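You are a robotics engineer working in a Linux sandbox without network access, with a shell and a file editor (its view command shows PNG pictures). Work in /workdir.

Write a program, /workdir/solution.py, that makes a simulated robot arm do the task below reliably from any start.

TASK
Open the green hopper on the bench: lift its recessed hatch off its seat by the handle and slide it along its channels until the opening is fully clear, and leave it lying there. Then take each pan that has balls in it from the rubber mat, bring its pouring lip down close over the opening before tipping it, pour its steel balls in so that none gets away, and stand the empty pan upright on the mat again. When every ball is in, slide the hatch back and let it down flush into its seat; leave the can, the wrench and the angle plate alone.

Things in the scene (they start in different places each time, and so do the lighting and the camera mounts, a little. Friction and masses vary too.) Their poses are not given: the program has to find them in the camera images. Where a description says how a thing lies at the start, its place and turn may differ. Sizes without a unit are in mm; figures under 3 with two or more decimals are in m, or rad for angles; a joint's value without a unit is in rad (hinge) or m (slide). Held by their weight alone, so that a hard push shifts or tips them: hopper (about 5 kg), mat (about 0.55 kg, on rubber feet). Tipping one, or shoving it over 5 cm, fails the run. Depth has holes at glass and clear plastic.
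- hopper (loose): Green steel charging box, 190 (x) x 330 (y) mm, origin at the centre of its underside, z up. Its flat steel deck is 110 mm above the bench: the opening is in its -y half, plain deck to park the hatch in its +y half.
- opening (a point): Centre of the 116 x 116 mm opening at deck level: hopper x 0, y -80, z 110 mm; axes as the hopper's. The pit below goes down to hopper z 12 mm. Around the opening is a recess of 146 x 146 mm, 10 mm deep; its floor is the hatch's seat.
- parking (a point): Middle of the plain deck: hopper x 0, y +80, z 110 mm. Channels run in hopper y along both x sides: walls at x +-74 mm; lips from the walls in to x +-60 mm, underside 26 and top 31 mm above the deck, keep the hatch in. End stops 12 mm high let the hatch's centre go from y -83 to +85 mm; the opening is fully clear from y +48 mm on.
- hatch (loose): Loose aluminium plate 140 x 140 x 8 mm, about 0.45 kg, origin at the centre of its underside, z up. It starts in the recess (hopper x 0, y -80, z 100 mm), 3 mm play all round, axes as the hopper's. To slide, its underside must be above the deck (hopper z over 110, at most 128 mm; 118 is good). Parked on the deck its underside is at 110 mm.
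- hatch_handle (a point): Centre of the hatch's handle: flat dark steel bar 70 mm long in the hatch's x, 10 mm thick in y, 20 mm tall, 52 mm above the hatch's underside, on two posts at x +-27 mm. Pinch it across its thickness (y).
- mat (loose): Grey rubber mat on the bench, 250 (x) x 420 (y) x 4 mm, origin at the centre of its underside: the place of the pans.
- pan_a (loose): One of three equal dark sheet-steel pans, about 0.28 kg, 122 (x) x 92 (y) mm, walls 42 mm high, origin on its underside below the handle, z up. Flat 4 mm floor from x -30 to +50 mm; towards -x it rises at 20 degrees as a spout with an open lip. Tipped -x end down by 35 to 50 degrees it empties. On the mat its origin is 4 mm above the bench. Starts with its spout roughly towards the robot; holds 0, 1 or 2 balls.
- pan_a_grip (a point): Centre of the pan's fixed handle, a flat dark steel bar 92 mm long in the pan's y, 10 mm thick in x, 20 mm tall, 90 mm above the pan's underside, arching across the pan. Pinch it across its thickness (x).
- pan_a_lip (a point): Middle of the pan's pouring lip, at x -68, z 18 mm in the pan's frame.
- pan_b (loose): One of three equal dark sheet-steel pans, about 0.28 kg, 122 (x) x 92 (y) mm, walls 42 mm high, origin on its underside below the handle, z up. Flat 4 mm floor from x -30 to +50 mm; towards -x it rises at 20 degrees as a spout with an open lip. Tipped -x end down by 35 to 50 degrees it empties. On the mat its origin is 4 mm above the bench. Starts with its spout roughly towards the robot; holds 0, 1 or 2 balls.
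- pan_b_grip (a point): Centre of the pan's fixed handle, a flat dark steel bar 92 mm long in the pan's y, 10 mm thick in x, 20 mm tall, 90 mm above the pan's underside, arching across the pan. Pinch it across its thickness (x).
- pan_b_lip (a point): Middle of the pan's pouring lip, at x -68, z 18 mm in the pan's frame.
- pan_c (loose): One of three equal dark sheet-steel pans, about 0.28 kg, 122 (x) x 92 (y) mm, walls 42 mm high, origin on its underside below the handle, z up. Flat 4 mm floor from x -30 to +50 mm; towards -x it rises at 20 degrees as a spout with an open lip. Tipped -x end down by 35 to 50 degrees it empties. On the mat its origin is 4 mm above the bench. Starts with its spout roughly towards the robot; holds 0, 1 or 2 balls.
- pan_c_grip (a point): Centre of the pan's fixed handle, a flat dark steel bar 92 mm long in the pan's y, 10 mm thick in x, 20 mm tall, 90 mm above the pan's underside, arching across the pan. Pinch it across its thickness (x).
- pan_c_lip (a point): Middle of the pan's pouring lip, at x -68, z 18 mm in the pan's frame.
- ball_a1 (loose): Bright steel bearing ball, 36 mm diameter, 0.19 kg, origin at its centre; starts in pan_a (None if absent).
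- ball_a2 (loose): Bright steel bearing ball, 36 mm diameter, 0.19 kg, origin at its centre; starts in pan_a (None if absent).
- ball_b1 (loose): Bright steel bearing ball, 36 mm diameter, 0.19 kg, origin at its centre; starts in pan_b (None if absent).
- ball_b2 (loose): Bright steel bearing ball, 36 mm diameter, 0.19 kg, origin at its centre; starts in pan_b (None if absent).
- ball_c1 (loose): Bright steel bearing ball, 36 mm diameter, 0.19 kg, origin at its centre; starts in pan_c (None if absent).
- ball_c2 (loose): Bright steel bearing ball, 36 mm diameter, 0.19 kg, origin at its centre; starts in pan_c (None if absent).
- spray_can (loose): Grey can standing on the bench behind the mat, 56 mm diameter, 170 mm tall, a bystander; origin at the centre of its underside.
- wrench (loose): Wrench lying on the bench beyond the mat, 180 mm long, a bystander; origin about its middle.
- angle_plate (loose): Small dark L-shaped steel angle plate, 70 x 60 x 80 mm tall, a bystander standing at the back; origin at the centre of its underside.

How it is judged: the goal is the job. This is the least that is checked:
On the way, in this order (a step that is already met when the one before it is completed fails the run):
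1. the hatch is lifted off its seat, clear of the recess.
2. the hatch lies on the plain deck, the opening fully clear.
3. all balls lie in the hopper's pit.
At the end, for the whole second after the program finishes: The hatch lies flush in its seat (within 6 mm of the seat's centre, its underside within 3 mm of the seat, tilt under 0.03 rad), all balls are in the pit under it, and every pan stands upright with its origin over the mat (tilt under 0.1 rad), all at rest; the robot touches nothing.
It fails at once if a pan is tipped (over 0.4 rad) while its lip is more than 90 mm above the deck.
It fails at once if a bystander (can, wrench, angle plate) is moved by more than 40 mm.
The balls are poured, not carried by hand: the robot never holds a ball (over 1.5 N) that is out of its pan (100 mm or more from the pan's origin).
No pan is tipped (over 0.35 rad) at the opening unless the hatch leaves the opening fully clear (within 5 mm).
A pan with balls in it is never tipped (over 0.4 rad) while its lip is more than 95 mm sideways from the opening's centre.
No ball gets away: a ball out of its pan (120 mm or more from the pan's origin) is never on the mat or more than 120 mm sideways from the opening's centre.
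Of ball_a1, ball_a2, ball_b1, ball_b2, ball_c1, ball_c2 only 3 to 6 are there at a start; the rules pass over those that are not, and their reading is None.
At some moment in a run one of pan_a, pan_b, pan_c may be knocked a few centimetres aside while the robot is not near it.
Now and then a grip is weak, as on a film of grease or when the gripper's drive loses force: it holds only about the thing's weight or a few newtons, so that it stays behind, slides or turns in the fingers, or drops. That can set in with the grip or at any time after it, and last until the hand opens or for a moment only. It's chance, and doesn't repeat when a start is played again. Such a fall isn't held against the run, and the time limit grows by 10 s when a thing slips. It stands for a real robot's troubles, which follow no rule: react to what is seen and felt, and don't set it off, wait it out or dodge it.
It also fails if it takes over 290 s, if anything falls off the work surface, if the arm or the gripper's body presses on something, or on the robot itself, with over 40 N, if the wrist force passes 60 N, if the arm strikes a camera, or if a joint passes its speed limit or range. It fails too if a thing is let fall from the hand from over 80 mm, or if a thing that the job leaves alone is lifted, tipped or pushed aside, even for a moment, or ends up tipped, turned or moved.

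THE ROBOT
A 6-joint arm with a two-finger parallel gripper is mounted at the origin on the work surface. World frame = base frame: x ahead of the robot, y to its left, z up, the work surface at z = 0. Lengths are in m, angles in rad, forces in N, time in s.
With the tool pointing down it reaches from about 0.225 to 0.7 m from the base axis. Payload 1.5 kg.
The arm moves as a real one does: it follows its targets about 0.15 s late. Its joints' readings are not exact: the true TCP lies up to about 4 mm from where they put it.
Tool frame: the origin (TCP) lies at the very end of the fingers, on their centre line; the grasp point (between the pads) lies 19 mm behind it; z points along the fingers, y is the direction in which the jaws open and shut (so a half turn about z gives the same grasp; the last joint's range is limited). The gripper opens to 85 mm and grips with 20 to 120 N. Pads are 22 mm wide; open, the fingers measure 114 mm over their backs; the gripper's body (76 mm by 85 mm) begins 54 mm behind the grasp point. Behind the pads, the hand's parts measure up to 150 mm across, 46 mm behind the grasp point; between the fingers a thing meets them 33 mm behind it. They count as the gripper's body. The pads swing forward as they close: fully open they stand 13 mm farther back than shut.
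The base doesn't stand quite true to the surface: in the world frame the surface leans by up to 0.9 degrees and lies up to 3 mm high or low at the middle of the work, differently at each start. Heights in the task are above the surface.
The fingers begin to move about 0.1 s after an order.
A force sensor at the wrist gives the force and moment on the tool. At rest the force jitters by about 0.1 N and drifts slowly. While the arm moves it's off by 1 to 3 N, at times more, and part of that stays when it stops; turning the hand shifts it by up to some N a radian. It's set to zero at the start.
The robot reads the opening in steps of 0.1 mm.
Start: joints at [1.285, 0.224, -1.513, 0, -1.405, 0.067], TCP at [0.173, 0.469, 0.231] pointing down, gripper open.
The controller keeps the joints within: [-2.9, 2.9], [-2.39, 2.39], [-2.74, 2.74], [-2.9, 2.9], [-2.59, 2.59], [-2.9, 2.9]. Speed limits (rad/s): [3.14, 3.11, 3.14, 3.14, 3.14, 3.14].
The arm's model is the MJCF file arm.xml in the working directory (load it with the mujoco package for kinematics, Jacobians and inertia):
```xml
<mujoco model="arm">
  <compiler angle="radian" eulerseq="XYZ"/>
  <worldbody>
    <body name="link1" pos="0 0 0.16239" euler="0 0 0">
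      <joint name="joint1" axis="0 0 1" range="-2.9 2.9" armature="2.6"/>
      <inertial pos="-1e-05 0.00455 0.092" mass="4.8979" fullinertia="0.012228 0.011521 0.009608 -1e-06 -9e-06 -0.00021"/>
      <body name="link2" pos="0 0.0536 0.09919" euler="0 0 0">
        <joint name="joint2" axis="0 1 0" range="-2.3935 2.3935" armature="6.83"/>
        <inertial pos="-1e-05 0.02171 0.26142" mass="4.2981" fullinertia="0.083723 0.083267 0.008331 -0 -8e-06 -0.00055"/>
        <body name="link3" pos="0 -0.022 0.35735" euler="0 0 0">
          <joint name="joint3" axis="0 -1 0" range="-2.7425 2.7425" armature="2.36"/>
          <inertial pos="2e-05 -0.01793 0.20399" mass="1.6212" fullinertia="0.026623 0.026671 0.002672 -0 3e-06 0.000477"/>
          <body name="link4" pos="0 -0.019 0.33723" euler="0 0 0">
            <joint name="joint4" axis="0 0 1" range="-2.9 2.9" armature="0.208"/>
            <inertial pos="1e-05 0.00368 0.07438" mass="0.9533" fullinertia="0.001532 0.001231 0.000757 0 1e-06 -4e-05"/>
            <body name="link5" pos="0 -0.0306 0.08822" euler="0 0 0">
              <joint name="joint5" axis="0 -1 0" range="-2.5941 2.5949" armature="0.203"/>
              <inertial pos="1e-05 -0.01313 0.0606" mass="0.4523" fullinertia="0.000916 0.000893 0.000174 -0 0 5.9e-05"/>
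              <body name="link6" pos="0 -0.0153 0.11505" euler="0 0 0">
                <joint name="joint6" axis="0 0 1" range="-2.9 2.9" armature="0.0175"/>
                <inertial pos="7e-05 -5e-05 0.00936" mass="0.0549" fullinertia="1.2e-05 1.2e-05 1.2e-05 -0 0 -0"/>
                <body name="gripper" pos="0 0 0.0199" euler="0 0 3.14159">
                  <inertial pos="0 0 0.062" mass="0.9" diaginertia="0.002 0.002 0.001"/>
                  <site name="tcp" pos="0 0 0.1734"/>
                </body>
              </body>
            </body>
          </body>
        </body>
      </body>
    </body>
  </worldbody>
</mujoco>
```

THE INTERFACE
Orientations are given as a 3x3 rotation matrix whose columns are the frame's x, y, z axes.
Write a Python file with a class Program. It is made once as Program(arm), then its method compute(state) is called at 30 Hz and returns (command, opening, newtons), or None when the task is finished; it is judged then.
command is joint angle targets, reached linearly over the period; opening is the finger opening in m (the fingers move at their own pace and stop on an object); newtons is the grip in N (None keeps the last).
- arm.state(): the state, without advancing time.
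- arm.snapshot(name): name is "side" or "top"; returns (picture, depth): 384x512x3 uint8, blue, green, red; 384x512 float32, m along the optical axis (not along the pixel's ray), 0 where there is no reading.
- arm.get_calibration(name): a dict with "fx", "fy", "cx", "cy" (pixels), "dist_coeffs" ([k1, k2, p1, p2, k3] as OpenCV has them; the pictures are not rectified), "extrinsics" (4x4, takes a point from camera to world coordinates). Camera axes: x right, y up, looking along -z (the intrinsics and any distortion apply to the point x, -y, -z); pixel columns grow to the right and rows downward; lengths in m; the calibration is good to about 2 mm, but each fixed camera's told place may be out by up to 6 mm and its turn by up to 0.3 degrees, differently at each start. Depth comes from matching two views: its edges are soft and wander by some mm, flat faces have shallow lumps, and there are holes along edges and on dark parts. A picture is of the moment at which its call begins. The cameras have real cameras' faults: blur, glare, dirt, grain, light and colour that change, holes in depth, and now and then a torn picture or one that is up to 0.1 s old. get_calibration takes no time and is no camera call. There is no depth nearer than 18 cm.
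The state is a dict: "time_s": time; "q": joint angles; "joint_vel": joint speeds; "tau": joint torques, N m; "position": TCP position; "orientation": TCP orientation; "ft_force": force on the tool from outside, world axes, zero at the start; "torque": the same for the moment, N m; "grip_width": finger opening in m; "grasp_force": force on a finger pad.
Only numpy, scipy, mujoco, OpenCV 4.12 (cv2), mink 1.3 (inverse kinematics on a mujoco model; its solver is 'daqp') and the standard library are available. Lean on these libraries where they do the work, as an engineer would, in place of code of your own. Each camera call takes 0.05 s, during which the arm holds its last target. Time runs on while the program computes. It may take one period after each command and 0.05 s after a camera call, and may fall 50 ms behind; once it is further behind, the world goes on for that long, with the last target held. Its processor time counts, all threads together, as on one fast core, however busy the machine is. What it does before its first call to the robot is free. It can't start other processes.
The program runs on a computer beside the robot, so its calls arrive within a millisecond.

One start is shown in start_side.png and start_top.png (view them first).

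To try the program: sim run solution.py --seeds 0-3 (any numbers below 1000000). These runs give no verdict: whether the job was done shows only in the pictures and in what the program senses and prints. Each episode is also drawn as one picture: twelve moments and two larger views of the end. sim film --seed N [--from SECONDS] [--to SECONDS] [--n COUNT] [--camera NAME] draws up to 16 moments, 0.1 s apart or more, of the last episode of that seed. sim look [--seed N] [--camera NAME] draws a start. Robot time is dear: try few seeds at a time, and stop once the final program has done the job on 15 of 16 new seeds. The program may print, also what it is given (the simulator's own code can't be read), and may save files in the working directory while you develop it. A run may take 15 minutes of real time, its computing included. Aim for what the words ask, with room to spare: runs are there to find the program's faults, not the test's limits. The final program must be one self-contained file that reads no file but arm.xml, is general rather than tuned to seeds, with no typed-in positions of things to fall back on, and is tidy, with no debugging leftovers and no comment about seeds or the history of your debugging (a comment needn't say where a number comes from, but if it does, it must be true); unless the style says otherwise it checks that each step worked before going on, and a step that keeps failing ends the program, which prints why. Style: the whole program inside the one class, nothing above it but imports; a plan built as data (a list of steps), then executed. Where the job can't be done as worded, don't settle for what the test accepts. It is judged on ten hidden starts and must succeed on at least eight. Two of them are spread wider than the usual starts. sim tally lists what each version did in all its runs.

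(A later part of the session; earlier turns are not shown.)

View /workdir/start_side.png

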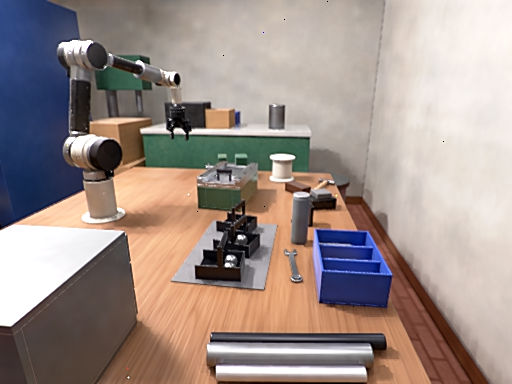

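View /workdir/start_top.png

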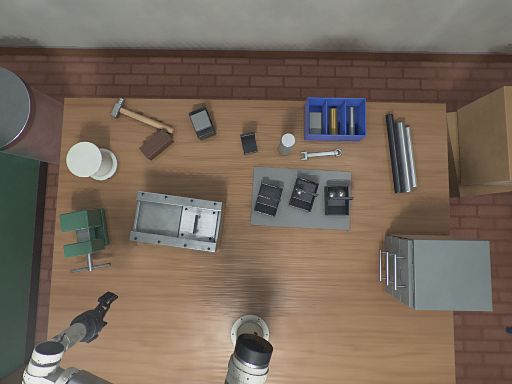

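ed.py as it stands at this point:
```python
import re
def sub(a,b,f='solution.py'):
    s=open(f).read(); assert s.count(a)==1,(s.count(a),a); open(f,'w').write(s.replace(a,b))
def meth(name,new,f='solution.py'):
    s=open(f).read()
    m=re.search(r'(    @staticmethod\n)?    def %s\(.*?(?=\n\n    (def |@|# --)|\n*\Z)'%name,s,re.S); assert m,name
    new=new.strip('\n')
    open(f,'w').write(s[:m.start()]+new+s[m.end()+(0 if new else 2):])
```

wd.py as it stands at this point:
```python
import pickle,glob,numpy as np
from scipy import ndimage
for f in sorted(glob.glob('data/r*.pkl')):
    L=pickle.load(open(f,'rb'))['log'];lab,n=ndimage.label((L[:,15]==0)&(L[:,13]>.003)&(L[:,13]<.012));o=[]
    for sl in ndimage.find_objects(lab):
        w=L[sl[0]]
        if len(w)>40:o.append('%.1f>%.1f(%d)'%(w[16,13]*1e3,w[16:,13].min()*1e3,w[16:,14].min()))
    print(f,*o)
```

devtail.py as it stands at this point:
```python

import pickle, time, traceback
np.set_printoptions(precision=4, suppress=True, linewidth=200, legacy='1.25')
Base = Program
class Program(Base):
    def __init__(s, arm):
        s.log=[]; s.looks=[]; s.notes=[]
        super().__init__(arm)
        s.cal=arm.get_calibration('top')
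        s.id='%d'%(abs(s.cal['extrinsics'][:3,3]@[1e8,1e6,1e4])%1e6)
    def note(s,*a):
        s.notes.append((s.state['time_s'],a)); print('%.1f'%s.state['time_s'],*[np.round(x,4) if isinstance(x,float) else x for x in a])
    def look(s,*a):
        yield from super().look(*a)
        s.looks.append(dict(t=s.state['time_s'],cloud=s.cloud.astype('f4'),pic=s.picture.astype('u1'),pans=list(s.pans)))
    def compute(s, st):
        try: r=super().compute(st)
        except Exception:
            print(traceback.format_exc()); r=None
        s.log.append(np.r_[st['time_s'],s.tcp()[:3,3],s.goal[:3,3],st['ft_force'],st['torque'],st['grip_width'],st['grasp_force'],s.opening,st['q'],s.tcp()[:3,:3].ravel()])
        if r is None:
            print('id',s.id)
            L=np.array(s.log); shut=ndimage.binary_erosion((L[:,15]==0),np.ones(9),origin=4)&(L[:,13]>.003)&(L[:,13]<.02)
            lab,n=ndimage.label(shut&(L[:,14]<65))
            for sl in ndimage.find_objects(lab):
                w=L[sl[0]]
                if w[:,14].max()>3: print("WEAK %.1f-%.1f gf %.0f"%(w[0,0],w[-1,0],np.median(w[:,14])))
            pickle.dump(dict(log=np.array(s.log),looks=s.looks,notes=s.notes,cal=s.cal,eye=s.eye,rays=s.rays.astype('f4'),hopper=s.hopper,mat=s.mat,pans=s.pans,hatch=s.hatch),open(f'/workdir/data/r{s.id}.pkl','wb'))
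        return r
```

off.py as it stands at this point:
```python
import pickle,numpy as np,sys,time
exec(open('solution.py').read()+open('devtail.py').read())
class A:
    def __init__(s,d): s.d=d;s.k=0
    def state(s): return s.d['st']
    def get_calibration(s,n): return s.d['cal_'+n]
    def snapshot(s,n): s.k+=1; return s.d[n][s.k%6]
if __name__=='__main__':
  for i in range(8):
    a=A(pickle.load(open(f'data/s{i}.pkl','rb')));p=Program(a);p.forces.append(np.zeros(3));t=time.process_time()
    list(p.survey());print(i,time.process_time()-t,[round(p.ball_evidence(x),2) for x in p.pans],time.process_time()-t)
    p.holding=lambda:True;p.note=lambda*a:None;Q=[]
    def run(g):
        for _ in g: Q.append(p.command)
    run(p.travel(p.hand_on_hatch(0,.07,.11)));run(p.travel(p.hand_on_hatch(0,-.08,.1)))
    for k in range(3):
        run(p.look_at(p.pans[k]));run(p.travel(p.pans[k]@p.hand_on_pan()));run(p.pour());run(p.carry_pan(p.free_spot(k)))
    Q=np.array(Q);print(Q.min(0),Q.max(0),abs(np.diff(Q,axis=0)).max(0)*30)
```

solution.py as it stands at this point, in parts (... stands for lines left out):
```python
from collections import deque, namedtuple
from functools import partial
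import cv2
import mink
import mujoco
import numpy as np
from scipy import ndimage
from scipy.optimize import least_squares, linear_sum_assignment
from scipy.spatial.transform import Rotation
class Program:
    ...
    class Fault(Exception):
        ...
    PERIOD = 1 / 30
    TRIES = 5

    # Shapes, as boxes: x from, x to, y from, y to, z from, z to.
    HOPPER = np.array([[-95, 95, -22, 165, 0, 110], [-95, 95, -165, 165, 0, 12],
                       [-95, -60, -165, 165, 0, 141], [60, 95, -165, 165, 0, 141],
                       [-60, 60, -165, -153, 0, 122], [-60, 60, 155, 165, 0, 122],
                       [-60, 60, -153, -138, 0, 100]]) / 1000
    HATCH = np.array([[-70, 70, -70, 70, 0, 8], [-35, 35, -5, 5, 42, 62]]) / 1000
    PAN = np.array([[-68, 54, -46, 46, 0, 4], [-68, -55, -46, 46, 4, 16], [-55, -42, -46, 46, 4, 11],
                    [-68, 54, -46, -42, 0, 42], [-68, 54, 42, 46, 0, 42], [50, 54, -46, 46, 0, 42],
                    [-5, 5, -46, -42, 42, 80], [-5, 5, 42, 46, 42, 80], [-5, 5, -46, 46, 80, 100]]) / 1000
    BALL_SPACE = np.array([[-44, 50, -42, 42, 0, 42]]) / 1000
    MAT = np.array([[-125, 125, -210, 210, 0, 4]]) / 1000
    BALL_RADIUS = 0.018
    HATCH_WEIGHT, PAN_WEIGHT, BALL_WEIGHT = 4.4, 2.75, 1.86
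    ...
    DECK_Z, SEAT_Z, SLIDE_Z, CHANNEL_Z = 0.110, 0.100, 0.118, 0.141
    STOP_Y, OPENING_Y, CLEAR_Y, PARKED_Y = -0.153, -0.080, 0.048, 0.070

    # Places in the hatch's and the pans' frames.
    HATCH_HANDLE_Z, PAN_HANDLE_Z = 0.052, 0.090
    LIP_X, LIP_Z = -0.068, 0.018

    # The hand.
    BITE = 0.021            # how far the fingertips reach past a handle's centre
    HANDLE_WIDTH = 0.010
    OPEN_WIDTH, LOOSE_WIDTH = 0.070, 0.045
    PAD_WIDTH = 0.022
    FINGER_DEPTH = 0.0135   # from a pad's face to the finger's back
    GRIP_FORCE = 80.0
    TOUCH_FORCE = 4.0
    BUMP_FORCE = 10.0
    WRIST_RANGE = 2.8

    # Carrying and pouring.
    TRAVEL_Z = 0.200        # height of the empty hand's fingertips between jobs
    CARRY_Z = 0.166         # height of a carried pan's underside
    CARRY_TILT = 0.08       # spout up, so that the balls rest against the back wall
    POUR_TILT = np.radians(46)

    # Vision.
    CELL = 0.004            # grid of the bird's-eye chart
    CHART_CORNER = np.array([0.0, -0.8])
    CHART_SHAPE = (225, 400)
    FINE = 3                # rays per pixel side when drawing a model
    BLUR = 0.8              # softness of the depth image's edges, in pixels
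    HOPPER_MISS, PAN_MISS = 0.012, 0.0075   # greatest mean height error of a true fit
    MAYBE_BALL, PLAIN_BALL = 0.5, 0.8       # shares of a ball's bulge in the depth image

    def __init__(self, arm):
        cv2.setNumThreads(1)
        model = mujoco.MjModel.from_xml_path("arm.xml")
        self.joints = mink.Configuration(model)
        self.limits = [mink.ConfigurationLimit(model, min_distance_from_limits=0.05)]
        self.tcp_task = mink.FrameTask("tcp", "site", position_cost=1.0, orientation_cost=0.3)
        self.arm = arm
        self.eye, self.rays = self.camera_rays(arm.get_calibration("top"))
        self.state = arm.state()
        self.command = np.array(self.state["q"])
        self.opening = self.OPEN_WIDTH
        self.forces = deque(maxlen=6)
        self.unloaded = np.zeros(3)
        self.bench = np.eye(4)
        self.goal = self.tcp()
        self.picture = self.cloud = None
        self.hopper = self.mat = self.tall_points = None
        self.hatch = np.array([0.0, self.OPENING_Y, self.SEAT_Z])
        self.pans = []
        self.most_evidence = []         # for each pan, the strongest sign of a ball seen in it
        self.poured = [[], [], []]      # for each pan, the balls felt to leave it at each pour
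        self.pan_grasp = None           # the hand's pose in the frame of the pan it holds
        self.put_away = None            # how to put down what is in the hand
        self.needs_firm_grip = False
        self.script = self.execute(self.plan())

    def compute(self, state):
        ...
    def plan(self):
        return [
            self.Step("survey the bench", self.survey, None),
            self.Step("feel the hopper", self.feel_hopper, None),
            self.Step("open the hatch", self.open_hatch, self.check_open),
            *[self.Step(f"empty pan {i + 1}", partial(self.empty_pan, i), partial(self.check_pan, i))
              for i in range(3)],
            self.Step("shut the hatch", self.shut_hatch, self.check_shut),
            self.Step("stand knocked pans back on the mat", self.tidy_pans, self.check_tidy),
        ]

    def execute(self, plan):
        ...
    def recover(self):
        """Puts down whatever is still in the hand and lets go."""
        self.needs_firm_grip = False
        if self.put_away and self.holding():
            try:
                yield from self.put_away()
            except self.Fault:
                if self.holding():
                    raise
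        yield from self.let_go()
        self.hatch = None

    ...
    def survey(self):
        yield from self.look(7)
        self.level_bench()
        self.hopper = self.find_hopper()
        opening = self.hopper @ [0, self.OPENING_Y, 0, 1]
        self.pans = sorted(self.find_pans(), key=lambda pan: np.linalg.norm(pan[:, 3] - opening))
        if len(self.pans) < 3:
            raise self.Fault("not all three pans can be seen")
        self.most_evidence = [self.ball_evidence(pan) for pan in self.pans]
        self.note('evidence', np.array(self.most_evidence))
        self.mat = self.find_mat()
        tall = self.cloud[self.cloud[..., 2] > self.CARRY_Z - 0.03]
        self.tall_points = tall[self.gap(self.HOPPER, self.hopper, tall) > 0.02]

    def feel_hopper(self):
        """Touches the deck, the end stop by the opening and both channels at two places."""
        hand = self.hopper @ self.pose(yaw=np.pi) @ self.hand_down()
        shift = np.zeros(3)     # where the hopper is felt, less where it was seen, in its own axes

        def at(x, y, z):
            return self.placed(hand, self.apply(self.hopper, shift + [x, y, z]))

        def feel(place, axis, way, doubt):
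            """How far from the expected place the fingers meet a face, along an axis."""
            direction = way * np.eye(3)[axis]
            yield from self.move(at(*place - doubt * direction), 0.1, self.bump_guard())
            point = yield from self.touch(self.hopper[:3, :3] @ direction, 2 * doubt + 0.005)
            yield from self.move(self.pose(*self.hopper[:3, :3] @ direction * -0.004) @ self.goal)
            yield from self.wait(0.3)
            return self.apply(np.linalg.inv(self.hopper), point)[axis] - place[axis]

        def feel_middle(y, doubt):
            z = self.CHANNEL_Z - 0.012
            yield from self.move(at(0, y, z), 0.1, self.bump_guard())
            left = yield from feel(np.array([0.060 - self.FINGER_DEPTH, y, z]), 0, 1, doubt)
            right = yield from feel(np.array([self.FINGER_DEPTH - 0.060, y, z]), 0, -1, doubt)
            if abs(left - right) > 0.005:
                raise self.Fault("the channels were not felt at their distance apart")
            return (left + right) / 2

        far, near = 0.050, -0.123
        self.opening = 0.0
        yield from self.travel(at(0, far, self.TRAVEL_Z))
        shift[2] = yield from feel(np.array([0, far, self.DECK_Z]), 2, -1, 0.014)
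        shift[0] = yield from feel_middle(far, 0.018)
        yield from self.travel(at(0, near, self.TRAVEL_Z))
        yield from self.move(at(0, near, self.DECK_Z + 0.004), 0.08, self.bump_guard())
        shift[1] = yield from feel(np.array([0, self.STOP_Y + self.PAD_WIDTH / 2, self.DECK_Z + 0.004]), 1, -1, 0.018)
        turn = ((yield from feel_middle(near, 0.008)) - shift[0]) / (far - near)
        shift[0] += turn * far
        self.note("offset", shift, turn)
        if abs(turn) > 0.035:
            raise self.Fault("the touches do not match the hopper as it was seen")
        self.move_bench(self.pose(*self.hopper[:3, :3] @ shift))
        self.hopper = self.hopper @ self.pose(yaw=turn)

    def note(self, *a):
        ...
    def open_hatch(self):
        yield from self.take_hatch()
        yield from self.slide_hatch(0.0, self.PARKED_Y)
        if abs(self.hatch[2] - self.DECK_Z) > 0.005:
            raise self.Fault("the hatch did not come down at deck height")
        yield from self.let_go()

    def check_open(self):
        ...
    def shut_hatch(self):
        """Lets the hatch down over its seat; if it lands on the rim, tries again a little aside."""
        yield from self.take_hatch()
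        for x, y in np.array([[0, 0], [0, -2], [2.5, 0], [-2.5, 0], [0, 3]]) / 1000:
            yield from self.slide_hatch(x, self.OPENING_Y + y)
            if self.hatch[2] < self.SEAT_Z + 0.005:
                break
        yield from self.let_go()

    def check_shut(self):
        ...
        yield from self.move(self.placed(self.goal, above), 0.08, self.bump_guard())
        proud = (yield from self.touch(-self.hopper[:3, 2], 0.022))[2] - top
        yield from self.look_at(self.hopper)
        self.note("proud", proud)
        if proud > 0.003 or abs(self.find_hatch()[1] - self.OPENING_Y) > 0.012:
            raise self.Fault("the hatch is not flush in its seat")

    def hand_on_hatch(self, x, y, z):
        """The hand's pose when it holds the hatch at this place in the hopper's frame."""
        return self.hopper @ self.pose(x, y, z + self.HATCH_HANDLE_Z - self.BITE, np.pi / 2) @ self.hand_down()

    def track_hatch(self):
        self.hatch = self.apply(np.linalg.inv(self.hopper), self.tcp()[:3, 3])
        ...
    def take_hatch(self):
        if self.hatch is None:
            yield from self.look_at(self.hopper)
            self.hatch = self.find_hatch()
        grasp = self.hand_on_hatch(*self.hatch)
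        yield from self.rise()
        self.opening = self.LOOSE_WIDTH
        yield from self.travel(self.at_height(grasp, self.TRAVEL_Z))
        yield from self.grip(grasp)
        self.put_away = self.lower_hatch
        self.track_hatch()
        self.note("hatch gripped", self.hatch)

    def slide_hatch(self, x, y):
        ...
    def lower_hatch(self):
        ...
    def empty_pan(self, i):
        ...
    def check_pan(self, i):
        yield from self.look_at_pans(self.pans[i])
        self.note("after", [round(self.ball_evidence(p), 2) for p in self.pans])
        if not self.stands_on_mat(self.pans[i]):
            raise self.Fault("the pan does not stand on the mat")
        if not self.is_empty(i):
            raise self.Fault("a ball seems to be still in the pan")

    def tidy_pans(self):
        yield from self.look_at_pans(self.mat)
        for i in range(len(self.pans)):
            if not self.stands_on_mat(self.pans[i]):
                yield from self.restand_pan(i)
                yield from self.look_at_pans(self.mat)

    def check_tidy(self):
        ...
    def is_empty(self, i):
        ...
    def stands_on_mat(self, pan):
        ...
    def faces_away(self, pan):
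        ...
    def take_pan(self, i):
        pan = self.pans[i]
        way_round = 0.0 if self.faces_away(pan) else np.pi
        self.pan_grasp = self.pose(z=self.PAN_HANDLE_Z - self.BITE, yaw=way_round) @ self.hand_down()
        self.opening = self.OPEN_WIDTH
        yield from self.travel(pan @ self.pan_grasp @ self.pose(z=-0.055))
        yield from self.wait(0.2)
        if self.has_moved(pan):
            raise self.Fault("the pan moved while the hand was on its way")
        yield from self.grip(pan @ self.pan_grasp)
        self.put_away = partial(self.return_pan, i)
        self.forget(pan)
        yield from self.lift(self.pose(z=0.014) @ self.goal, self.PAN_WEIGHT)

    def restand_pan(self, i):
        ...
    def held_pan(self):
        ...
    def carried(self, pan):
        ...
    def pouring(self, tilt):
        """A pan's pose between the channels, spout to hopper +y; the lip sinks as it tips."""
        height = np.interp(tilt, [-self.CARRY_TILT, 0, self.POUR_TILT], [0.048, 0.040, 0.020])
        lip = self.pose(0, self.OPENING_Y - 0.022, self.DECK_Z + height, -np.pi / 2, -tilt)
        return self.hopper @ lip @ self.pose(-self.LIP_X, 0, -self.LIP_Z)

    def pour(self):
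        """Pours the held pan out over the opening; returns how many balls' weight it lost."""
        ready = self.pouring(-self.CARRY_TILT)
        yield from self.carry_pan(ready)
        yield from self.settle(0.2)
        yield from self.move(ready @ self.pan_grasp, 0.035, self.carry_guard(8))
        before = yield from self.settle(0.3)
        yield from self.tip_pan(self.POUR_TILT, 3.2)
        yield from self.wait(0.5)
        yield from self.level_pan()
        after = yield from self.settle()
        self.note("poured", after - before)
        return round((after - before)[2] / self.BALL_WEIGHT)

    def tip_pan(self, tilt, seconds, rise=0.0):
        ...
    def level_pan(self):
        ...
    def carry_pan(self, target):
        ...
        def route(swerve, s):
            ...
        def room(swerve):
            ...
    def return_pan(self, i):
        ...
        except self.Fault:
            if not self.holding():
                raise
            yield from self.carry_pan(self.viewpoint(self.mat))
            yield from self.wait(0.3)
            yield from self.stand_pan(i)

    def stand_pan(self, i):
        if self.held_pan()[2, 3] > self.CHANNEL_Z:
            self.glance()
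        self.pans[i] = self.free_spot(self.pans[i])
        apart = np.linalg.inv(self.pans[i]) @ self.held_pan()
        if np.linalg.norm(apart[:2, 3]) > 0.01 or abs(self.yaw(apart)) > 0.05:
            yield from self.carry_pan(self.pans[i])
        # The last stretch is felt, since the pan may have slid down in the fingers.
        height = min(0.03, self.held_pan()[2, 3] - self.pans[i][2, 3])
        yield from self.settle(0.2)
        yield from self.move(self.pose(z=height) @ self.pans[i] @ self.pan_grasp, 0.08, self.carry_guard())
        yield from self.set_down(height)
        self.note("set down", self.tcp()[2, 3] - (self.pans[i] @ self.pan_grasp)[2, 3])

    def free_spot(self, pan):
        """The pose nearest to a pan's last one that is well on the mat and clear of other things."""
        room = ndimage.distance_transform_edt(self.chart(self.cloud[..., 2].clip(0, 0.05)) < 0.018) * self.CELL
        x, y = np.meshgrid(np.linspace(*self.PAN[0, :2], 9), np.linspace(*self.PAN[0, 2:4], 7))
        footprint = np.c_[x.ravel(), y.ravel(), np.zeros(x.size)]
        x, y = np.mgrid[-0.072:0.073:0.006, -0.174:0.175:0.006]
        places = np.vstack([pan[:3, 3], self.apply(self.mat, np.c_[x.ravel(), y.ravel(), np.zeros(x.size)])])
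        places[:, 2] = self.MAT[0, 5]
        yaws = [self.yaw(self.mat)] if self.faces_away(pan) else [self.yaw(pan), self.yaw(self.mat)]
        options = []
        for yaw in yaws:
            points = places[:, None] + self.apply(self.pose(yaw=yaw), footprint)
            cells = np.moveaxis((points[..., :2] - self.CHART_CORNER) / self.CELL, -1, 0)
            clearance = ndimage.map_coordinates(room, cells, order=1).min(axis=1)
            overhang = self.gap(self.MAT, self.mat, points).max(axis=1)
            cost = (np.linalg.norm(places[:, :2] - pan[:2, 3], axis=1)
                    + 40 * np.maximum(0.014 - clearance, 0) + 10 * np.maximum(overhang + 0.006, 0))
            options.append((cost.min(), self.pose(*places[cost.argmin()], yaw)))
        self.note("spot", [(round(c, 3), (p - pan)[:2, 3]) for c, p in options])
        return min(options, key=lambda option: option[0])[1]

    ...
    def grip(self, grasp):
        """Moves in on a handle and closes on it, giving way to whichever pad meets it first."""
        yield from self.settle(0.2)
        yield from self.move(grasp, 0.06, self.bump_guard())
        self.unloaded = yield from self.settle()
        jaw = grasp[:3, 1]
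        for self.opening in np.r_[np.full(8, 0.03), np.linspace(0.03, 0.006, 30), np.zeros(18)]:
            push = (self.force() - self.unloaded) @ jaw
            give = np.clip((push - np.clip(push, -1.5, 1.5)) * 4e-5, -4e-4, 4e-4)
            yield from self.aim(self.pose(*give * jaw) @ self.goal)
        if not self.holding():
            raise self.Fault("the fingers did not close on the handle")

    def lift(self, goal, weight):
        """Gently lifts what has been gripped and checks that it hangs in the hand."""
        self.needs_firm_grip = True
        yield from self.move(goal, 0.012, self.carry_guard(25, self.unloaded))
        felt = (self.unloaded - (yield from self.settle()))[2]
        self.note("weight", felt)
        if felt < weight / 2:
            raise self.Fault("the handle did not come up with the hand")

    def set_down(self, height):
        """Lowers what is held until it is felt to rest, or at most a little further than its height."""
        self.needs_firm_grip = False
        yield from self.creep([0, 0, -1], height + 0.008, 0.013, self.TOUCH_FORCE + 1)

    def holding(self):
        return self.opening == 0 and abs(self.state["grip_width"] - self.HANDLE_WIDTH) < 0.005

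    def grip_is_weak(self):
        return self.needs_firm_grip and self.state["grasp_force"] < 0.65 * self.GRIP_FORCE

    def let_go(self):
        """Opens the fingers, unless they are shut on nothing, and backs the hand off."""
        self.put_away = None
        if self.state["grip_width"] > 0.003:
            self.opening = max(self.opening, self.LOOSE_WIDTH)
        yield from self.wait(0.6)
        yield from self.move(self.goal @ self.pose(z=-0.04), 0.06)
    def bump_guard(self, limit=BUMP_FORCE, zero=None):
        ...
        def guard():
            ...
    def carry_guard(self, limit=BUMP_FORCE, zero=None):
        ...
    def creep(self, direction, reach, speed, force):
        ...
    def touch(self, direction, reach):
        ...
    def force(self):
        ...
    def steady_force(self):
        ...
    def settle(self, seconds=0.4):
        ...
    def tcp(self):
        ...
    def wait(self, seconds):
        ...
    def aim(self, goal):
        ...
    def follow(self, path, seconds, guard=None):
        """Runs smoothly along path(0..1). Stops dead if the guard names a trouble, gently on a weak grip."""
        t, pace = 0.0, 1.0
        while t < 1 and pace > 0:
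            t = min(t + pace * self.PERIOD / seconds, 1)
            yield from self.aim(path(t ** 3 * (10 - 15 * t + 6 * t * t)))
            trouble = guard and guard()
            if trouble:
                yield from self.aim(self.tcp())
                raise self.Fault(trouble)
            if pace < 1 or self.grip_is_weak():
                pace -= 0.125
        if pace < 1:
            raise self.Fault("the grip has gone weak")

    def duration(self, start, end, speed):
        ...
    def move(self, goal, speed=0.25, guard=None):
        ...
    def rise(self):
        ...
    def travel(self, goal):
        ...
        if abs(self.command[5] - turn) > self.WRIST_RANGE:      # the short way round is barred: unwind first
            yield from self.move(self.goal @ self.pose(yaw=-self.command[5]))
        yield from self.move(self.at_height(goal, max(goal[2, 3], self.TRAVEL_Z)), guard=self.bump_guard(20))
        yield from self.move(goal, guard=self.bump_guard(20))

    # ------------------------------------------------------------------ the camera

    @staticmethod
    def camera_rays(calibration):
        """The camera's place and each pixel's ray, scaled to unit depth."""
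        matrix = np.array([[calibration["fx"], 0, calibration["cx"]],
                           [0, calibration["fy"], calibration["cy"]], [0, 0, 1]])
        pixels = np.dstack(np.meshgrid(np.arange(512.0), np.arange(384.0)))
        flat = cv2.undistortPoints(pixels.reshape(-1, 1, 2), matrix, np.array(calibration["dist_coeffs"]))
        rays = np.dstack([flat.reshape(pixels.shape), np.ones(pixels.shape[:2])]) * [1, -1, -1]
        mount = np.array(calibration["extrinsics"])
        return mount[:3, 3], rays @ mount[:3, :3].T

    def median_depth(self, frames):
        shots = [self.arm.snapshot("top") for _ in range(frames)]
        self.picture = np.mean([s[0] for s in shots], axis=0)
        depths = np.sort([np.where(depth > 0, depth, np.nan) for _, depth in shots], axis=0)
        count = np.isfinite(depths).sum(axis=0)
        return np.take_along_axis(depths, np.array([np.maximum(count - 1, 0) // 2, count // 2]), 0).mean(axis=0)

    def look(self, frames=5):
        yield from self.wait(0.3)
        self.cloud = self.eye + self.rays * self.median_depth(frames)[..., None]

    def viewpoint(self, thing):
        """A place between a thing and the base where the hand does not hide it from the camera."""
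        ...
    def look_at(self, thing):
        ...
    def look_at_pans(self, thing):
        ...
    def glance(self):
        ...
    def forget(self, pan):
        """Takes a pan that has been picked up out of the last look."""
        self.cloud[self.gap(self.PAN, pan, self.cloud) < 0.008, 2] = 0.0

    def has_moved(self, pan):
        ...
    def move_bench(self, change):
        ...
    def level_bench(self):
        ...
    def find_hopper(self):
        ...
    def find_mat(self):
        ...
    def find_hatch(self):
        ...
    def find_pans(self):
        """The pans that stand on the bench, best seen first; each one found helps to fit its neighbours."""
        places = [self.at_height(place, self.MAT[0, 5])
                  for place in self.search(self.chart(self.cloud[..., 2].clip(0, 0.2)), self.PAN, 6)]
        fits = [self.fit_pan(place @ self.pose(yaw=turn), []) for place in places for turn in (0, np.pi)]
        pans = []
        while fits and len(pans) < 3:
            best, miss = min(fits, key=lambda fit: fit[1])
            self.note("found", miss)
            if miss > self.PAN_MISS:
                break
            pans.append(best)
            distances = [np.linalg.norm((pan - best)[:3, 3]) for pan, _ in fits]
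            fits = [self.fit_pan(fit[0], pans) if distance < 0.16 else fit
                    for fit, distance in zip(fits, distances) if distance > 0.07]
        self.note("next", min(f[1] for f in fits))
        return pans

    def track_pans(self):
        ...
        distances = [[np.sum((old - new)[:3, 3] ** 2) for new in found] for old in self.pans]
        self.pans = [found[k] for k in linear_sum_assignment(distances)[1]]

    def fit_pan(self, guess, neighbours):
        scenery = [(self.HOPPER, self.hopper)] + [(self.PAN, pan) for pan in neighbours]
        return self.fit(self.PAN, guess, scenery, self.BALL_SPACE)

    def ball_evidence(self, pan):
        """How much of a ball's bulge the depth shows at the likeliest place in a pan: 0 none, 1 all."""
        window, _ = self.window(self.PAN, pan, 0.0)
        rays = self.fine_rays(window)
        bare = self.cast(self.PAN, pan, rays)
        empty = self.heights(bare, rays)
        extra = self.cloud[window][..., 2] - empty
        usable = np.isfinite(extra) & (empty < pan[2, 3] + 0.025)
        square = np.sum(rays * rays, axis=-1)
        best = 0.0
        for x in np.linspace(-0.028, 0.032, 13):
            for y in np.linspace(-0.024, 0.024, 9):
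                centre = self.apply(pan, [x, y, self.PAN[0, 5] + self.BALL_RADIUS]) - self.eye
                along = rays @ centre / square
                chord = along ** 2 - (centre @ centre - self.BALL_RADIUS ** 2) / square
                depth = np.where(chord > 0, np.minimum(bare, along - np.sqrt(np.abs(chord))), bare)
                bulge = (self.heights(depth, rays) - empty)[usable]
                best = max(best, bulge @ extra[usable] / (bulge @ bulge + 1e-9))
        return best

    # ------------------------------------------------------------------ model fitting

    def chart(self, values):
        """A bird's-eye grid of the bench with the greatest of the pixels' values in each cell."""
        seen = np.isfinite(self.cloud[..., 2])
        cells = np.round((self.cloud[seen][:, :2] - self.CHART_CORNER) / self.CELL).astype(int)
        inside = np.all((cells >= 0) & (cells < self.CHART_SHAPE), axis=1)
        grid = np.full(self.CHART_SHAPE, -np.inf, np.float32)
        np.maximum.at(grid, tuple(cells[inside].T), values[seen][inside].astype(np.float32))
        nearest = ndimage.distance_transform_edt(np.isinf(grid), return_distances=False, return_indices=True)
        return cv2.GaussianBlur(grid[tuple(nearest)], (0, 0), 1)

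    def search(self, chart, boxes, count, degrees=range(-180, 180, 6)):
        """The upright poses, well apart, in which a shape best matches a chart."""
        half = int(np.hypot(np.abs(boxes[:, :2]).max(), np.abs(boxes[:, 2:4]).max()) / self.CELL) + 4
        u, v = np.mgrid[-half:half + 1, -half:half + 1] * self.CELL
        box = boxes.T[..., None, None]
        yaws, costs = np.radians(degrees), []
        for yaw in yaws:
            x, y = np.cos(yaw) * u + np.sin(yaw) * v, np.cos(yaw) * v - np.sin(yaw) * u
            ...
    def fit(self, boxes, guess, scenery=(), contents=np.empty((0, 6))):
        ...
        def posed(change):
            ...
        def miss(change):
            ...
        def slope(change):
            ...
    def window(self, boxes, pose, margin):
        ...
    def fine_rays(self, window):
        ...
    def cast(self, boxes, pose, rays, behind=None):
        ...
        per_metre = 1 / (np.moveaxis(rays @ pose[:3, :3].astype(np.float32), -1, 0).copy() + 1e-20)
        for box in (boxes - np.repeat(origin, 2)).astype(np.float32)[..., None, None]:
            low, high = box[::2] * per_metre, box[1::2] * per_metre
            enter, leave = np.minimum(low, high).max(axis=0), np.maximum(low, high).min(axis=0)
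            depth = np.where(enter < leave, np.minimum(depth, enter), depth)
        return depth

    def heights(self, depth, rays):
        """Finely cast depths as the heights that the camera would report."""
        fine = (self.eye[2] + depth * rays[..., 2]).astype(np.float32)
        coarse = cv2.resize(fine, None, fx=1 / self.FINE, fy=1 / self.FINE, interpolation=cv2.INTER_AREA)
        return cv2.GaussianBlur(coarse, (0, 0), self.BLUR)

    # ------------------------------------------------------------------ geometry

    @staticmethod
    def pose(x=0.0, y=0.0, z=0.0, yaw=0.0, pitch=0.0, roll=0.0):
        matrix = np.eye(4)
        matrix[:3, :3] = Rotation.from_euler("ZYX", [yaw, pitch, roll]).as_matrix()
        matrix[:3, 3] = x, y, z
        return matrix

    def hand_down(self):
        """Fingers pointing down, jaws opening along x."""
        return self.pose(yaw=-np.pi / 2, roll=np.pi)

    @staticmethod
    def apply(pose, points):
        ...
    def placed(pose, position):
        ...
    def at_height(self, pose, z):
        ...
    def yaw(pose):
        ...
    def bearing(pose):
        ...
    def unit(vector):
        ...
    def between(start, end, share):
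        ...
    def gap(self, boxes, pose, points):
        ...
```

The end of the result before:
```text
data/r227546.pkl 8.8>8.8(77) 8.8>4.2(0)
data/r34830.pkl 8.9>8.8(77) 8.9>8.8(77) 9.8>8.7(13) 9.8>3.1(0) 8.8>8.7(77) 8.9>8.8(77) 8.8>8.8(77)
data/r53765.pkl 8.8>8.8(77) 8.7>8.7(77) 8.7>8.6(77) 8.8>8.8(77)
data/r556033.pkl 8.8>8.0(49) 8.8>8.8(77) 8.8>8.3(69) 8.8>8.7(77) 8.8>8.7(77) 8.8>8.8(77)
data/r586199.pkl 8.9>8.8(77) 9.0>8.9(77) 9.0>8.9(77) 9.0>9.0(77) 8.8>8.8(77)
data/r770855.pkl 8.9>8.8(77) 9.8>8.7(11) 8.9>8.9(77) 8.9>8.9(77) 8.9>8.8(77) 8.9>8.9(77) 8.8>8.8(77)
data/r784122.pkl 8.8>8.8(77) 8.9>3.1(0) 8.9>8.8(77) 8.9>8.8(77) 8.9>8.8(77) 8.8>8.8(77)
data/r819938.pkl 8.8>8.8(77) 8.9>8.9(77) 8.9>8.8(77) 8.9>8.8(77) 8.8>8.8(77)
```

```bash
cd /workdir; cat > e5.py <<'E'
from ed import *
meth('note','')
s=open('solution.py').read()
s=re.sub(r'^.*self\.note\(.*\n','',s,flags=re.M); open('solution.py','w').write(s)
sub("[0.048, 0.040, 0.020]","[0.051, 0.043, 0.022]")
sub("np.radians(46)","np.radians(44)")
sub("self.POUR_TILT, 3.2","self.POUR_TILT, 3.0")
sub("    HANDLE_WIDTH = 0.010\n","    HELD_WIDTH = 0.009      # the opening with the pads squeezed onto a handle\n    SLID_WIDTH = 0.00065    # the opening shrinks by this when a handle slides well towards the fingertips\n")
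sub("self.HANDLE_WIDTH) < 0.005","self.HELD_WIDTH) < 0.004")
sub("        self.needs_firm_grip = False\n        self.script","        self.needs_firm_grip = False\n        self.firm_width = self.HELD_WIDTH\n        self.script")
sub('''did not close on the handle")
''','''did not close on the handle")
        self.firm_width = min(self.state["grip_width"], self.HELD_WIDTH)
''')
meth('lift','''
    def lift(self, goal, weight):
        """Gently lifts what has been gripped and checks that it hangs firmly in the hand."""
        yield from self.move(goal, 0.012, self.carry_guard(25, self.unloaded))
        if (self.unloaded - (yield from self.settle()))[2] < weight / 2:
            raise self.Fault("the handle did not come up with the hand")
        if self.grip_is_weak():
            raise self.Fault("the grip is weak")
        self.needs_firm_grip = True
''')
meth('grip_is_weak','''
    def grip_is_weak(self):
        return (self.state["grasp_force"] < 0.65 * self.GRIP_FORCE
                or self.state["grip_width"] < self.firm_width - self.SLID_WIDTH)
''')
sub("if pace < 1 or self.grip_is_weak():","if pace < 1 or (self.needs_firm_grip and self.grip_is_weak()):")
sub("self.put_away = partial(self.return_pan, i)","self.put_away = partial(self.put_pan_back, i)")
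meth('stand_pan','''
    def stand_pan(self, i):
        if self.held_pan()[2, 3] > self.CHANNEL_Z:
            self.glance()
        self.pans[i] = self.free_spot(self.pans[i])
        yield from self.carry_pan(self.pans[i])
        yield from self.lower_pan(self.pans[i])

    def lower_pan(self, place):
        """The last stretch is felt, since the pan may have slid down in the fingers."""
        height = min(0.03, self.held_pan()[2, 3] - place[2, 3])
        yield from self.settle(0.2)
        yield from self.move(self.pose(z=height) @ place @ self.pan_grasp, 0.08, self.carry_guard())
        yield from self.set_down(height)

    def put_pan_back(self, i):
        """Puts the held pan down by the shortest way."""
        if np.linalg.norm((self.held_pan() - self.pans[i])[:2, 3]) < 0.012:
            yield from self.lower_pan(self.pans[i])
        else:
            yield from self.return_pan(i)
''')
sub('''            best, miss = min(fits, key=lambda fit: fit[1])
''','''            # A pan looks much the same either way round, so a spout towards the robot is favoured.
            best, miss = min(fits, key=lambda fit: fit[1] * (1 - 0.05 * fit[0][0, 0]))
''')
meth('ball_evidence','''
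    def ball_evidence(self, pan):
        """How much of a ball's bulge the depth shows at the likeliest place in a pan: 0 none, 1 all."""
        window, _ = self.window(self.PAN, pan, 0.0)
        rays = self.fine_rays(window)
        bare = self.cast(self.PAN, pan, rays)
        empty = self.heights(bare, rays)
        extra = self.cloud[window][..., 2] - empty
        usable = np.isfinite(extra) & (empty < pan[2, 3] + 0.025)
        places = self.grid((-0.028, 0.032, 13), (-0.024, 0.024, 9), self.PAN[0, 5] + self.BALL_RADIUS)
        bulges = np.array([(self.heights(self.cast_ball(centre, rays, bare), rays) - empty)[usable]
                           for centre in self.apply(pan, places)])
        return np.max(bulges @ extra[usable] / (np.sum(bulges ** 2, axis=1) + 1e-9))

    def balls_in_pit(self):
        """Adds balls to the model of the open hopper for as long as one more explains the depth better."""
        window, _ = self.window(self.PIT, self.hopper, 0.0)
        rays, seen = self.fine_rays(window), self.cloud[window][..., 2]
        bare = self.cast(self.HOPPER, self.hopper, rays)
        drawn = self.heights(bare, rays)
        usable = (seen < self.PIT[0, 4] + 2.5 * self.BALL_RADIUS) & (drawn < self.PIT[0, 4] + self.BALL_RADIUS)
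        places = self.grid((-0.04, 0.04, 21), (-0.04, 0.04, 21), self.PIT[0, 4] + self.BALL_RADIUS)
        centres = self.apply(self.hopper, places + [0, self.OPENING_Y, 0])
        views = np.array([self.heights(self.cast_ball(centre, rays, bare), rays)[usable] for centre in centres])
        seen, drawn, count = seen[usable], drawn[usable], 0
        while len(views):
            gains = np.abs(seen - drawn).sum() - np.abs(seen - np.maximum(views, drawn)).sum(axis=1)
            best = gains.argmax()
            if gains[best] < self.BALL_GAIN:
                break
            drawn, count = np.maximum(views[best], drawn), count + 1
            free = np.linalg.norm(centres - centres[best], axis=1) > 1.3 * self.BALL_RADIUS
            views, centres = views[free], centres[free]
        return count
''')
sub('''    def heights(''','''    def cast_ball(self, centre, rays, behind):
        offset, square = centre - self.eye, np.sum(rays * rays, axis=-1)
        along = rays @ offset / square
        chord = along ** 2 - (offset @ offset - self.BALL_RADIUS ** 2) / square
        return np.where(chord > 0, np.minimum(behind, along - np.sqrt(np.abs(chord))), behind)

    def heights(''')
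sub('''    @staticmethod
    def unit(''','''    @staticmethod
    def grid(x_range, y_range, z):
        """Points in a level grid; each range is (from, to, count)."""
        x, y = np.meshgrid(np.linspace(*x_range), np.linspace(*y_range))
        return np.c_[x.ravel(), y.ravel(), np.full(x.size, z)]

    @staticmethod
    def unit(''')
sub('''        x, y = np.meshgrid(np.linspace(*self.PAN[0, :2], 9), np.linspace(*self.PAN[0, 2:4], 7))
        footprint = np.c_[x.ravel(), y.ravel(), np.zeros(x.size)]
        x, y = np.mgrid[-0.072:0.073:0.006, -0.174:0.175:0.006]
        places = np.vstack([pan[:3, 3], self.apply(self.mat, np.c_[x.ravel(), y.ravel(), np.zeros(x.size)])])
''','''        footprint = self.grid((*self.PAN[0, :2], 9), (*self.PAN[0, 2:4], 7), 0.0)
        places = np.vstack([pan[:3, 3], self.apply(self.mat, self.grid((-0.07, 0.07, 25), (-0.17, 0.17, 59), 0.0))])
''')
sub("    HATCH = np.array","    PIT = np.array([[-58, 58, -138, -22, 12, 100]]) / 1000\n    HATCH = np.array")
sub("    MAYBE_BALL,","    BALL_GAIN = 0.3         # height error, summed over pixels, that a ball in the pit must explain\n    MAYBE_BALL,")
sub("self.cloud) < 0.008, 2] = 0.0","self.cloud) < 0.012, 2] = 0.0")
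E
python e5.py
cat > t3.py <<'E'
import pickle,glob,numpy as np
exec(open('solution.py').read().replace("            best = gains.argmax()\n","            best = gains.argmax(); print('%.2f'%gains[best],end=' ')\n"))
np.set_printoptions(precision=2)
for f in sorted(glob.glob('data/r*.pkl')):
    d=pickle.load(open(f,'rb'));p=Program.__new__(Program);p.eye,p.rays,p.hopper=d['eye'],d['rays'],d['hopper'];last=None
    for l in d['looks']:
        p.cloud=l['cloud']
        if l['t']<5 or p.find_hatch()[1]<.05: continue
        n=sum(round(a[1][2]/1.86) if np.ndim(a[1]) else a[1] for t,a in d['notes'] if a[0] in('poured','pour') and t<l['t'])
        if n!=last: print('|',f,n,p.balls_in_pit())
        last=n
E
python t3.py
```

```text
-0.83 | data/r227546.pkl 0 0
-0.75 | data/r34830.pkl 0 0
1.34 1.01 -0.73 | data/r34830.pkl 2 2
1.53 1.27 1.15 1.13 -0.71 | data/r34830.pkl 4 4
1.55 1.50 1.46 1.25 0.99 0.79 -0.53 | data/r34830.pkl 6 6
-0.78 | data/r53765.pkl 0 0
1.58 1.39 -0.48 | data/r53765.pkl 2 2
1.54 1.43 1.06 -0.52 | data/r53765.pkl 3 3
-0.82 | data/r556033.pkl 0 0
1.60 1.43 -0.72 | data/r556033.pkl 2 2
1.69 1.41 1.05 0.87 -0.76 | data/r556033.pkl 4 4
1.70 1.53 1.26 1.20 1.12 0.82 -0.41 | data/r556033.pkl 6 6
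-0.70 | data/r586199.pkl 0 0
1.29 0.78 -0.59 | data/r586199.pkl 2 2
1.35 1.29 1.12 1.06 -0.55 | data/r586199.pkl 4 4
1.43 1.41 1.32 1.27 0.98 0.98 -0.44 | data/r586199.pkl 6 6
-0.61 | data/r770855.pkl 0 0
1.56 1.38 -0.65 | data/r770855.pkl 2 2
1.53 1.42 1.40 1.28 -0.89 | data/r770855.pkl 4 4
1.56 1.47 1.43 1.30 1.26 1.04 -0.50 | data/r770855.pkl 6 6
-0.79 | data/r784122.pkl 0 0
1.15 -0.82 | data/r784122.pkl 1 1
1.58 1.38 1.23 -0.59 | data/r784122.pkl 3 3
1.49 1.36 1.30 1.28 1.19 -0.62 | data/r784122.pkl 5 5
-0.82 | data/r819938.pkl 0 0
1.21 1.01 -0.70 | data/r819938.pkl 2 2
1.48 1.33 1.13 1.07 -0.64 | data/r819938.pkl 4 4
1.42 1.28 1.26 1.01 0.98 0.78 -0.65 | data/r819938.pkl 6 6
```

```bash
cd /workdir; cat > e6.py <<'E'
from ed import *
sub('''            self.Step("shut the hatch"''','''            self.Step("find the balls in the pit", lambda: self.look_at(self.hopper), self.check_pit),
            self.Step("shut the hatch"''')
sub('''    def tidy_pans(''','''    def check_pit(self):
        """The balls felt to leave the pans must show in the pit, bar one that may lie out of sight."""
        yield from self.look()
        felt, seen = sum(map(sum, self.poured)), self.balls_in_pit()
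        print(f"{felt} balls were felt to leave the pans; {seen} are seen in the pit.")
        if seen < felt - 1:
            raise self.Fault("balls are missing from the pit")

    def tidy_pans(''')
meth('hand_on_hatch','''
    def overreach(self):
        """By how much the parked hatch lies beyond the easy reach of an upright hand."""
        return max(np.linalg.norm(self.apply(self.hopper, [0, self.PARKED_Y, 0])) - self.EASY_REACH, 0.0)

    def hand_on_hatch(self, x, y, z):
        """The hand's pose with the hatch at this place in the hopper's frame; it leans out to a far one."""
        lean = self.pose(pitch=-min(4 * self.overreach(), 0.3))
        fingertips = self.pose(x, y, z + self.HATCH_HANDLE_Z - self.BITE)
        return self.hopper @ fingertips @ lean @ self.pose(yaw=np.pi / 2) @ self.hand_down()
''')
sub("far, near = 0.050, -0.123","far, near = 0.010 if self.overreach() else 0.050, -0.123")
sub("    WRIST_RANGE = 2.8\n","    WRIST_RANGE = 2.8\n    EASY_REACH = 0.72\n")
sub("    # The hand.\n","    # The hand and the arm.\n")
sub("""        s.cal=arm.get_calibration('top')
""","""        s.cal=arm.get_calibration('top')
        def wrap(name,show):
            f=getattr(s,name)
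            def g(*a,**k):
                r=yield from f(*a,**k)
                v=show(r,*a)
                if v is not None: s.note(name,v)
                return r
            setattr(s,name,g)
        wrap('pour',lambda r:r)
        wrap('lower_hatch',lambda r:s.hatch*1)
        wrap('lower_pan',lambda r,p:(lambda d:d if abs(d)>.0015 else None)(s.tcp()[2,3]-(p@s.pan_grasp)[2,3]))
        wrap('touch',lambda r,*a:'handle proud %.1f mm'%(r[2]*1e3-162) if r[2]>.15 else None)
""",'devtail.py')
sub("""    def look(s""","""    def track_pans(s):
        old=list(s.pans); super().track_pans()
        d=[round(1e3*np.linalg.norm((a-b)[:3,3])) for a,b in zip(old,s.pans)]
        if max(d)>6: s.note('pans moved mm',d)
    def look(s""",'devtail.py')
sub("print('id',s.id)","print('id',s.id,'on mat by',[round(-1e3*s.gap(s.MAT,s.mat,p[:3,3])) for p in s.pans])",'devtail.py')
E
python e6.py; (cat solution.py devtail.py inject.py; cat <<'E'
CASES={'227546':('tip_pan',1,1.3,'felt'),'34830':('slide_hatch',2,3.3),'784122':('carry_pan',4,2.2),'556033':('slide_hatch',1,3.0)}
Inj=Program
class Program(Inj):
    def __init__(s,arm):
        super().__init__(arm)
        if s.id=='227546': s.EASY_REACH=.64
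        if s.id=='556033': s.WRIST_RANGE=2.35
E
) > inj.py; sim run inj.py --seeds 3,4,5,7
```

```text
seed 3: ran (83.5 s, 2.95 s of it while the program computed)
  peaks (forces smoothed over 0.04 s; joint_speed as a share of its limit): {'wrist_N': 43.16, 'joint_speed': 0.52}
  printed:
    INJECT ('slide_hatch', 1, 3.0) 36.8333
    open the hatch, try 1: the hand met something in its way
    38.0 lower_hatch [ 0.0012 -0.0226  0.1204]
    open the hatch, try 2: the hand met something in its way
    50.0 lower_hatch [ 0.0013 -0.0124  0.1213]
    open the hatch, try 3: the hand met something in its way
    60.2 lower_hatch [ 0.0023 -0.0201  0.1076]
    open the hatch, try 4: the hand met something in its way
    70.5 lower_hatch [ 0.0002 -0.0237  0.1071]
    open the hatch, try 5: the hand met something in its way
    80.9 lower_hatch [ 0.0001 -0.0272  0.1066]
    Stopped: could not open the hatch in 5 tries.
    id 556033 on mat by [63, 105, 69]
    WEAK 37.0-37.4 gf 5
    WEAK 47.9-48.1 gf 56
seed 4: ran (185.75 s, 3.97 s of it while the program computed)
  peaks (forces smoothed over 0.04 s; joint_speed as a share of its limit): {'wrist_N': 11.04, 'joint_speed': 0.68}
  printed:
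    39.9 lower_hatch [0.0005 0.0701 0.11  ]
    INJECT ('tip_pan', 1, 1.3, 'felt') 58.841699999999996
    empty pan 1, try 1: the grip has gone weak
    88.4 pour 0
    117.6 pour 2
    147.3 pour 1
    3 balls were felt to leave the pans; 4 are seen in the pit.
    174.2 lower_hatch [ 0.0004 -0.0799  0.1001]
    178.4 touch handle proud 1.3 mm
    Done: the balls are in, the hatch is shut and the pans stand on the mat.
    id 227546 on mat by [63, 91, 74]
    WEAK 58.8-59.3 gf 15
seed 5: ran (169.62 s, 3.72 s of it while the program computed)
  peaks (forces smoothed over 0.04 s; joint_speed as a share of its limit): {'wrist_N': 13.39, 'joint_speed': 0.67}
  printed:
    40.0 lower_hatch [0.0003 0.0702 0.1098]
    62.9 pour 2
    91.8 pour 2
    121.0 pour 2
    6 balls were felt to leave the pans; 6 are seen in the pit.
    INJECT ('slide_hatch', 2, 3.3) 143.76670000000001
    shut the hatch, try 1: the hand met something in its way
    144.5 lower_hatch [ 0.0008 -0.0661  0.1198]
    158.3 lower_hatch [ 0.0004 -0.0802  0.0975]
    162.6 touch handle proud -0.0 mm
    Done: the balls are in, the hatch is shut and the pans stand on the mat.
    id 34830 on mat by [76, 117, 75]
    WEAK 143.9-144.4 gf 0
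seed 7: ran (155.78 s, 5.33 s of it while the program computed)
  peaks (forces smoothed over 0.04 s; joint_speed as a share of its limit): {'wrist_N': 9.02, 'joint_speed': 0.67}
  printed:
    40.4 lower_hatch [0.0004 0.0701 0.1099]
    62.6 pour 1
    91.7 pour 2
    INJECT ('carry_pan', 4, 2.2) 93.925
    empty pan 2, try 1: the handle slipped from the fingers
    97.4 pans moved mm [0, 56, 0]
    118.6 pour 2
    5 balls were felt to leave the pans; 5 are seen in the pit.
    144.6 lower_hatch [ 0.0002 -0.0801  0.1002]
    148.8 touch handle proud -0.1 mm
    Done: the balls are in, the hatch is shut and the pans stand on the mat.
    id 784122 on mat by [78, 110, 53]
seed 3 drawn, picture: /workdir/pics/film_45_3.png
seed 4 drawn, picture: /workdir/pics/film_45_4.png
seed 5 drawn, picture: /workdir/pics/film_45_5.png
seed 7 drawn, picture: /workdir/pics/film_45_7.png
4 run
```

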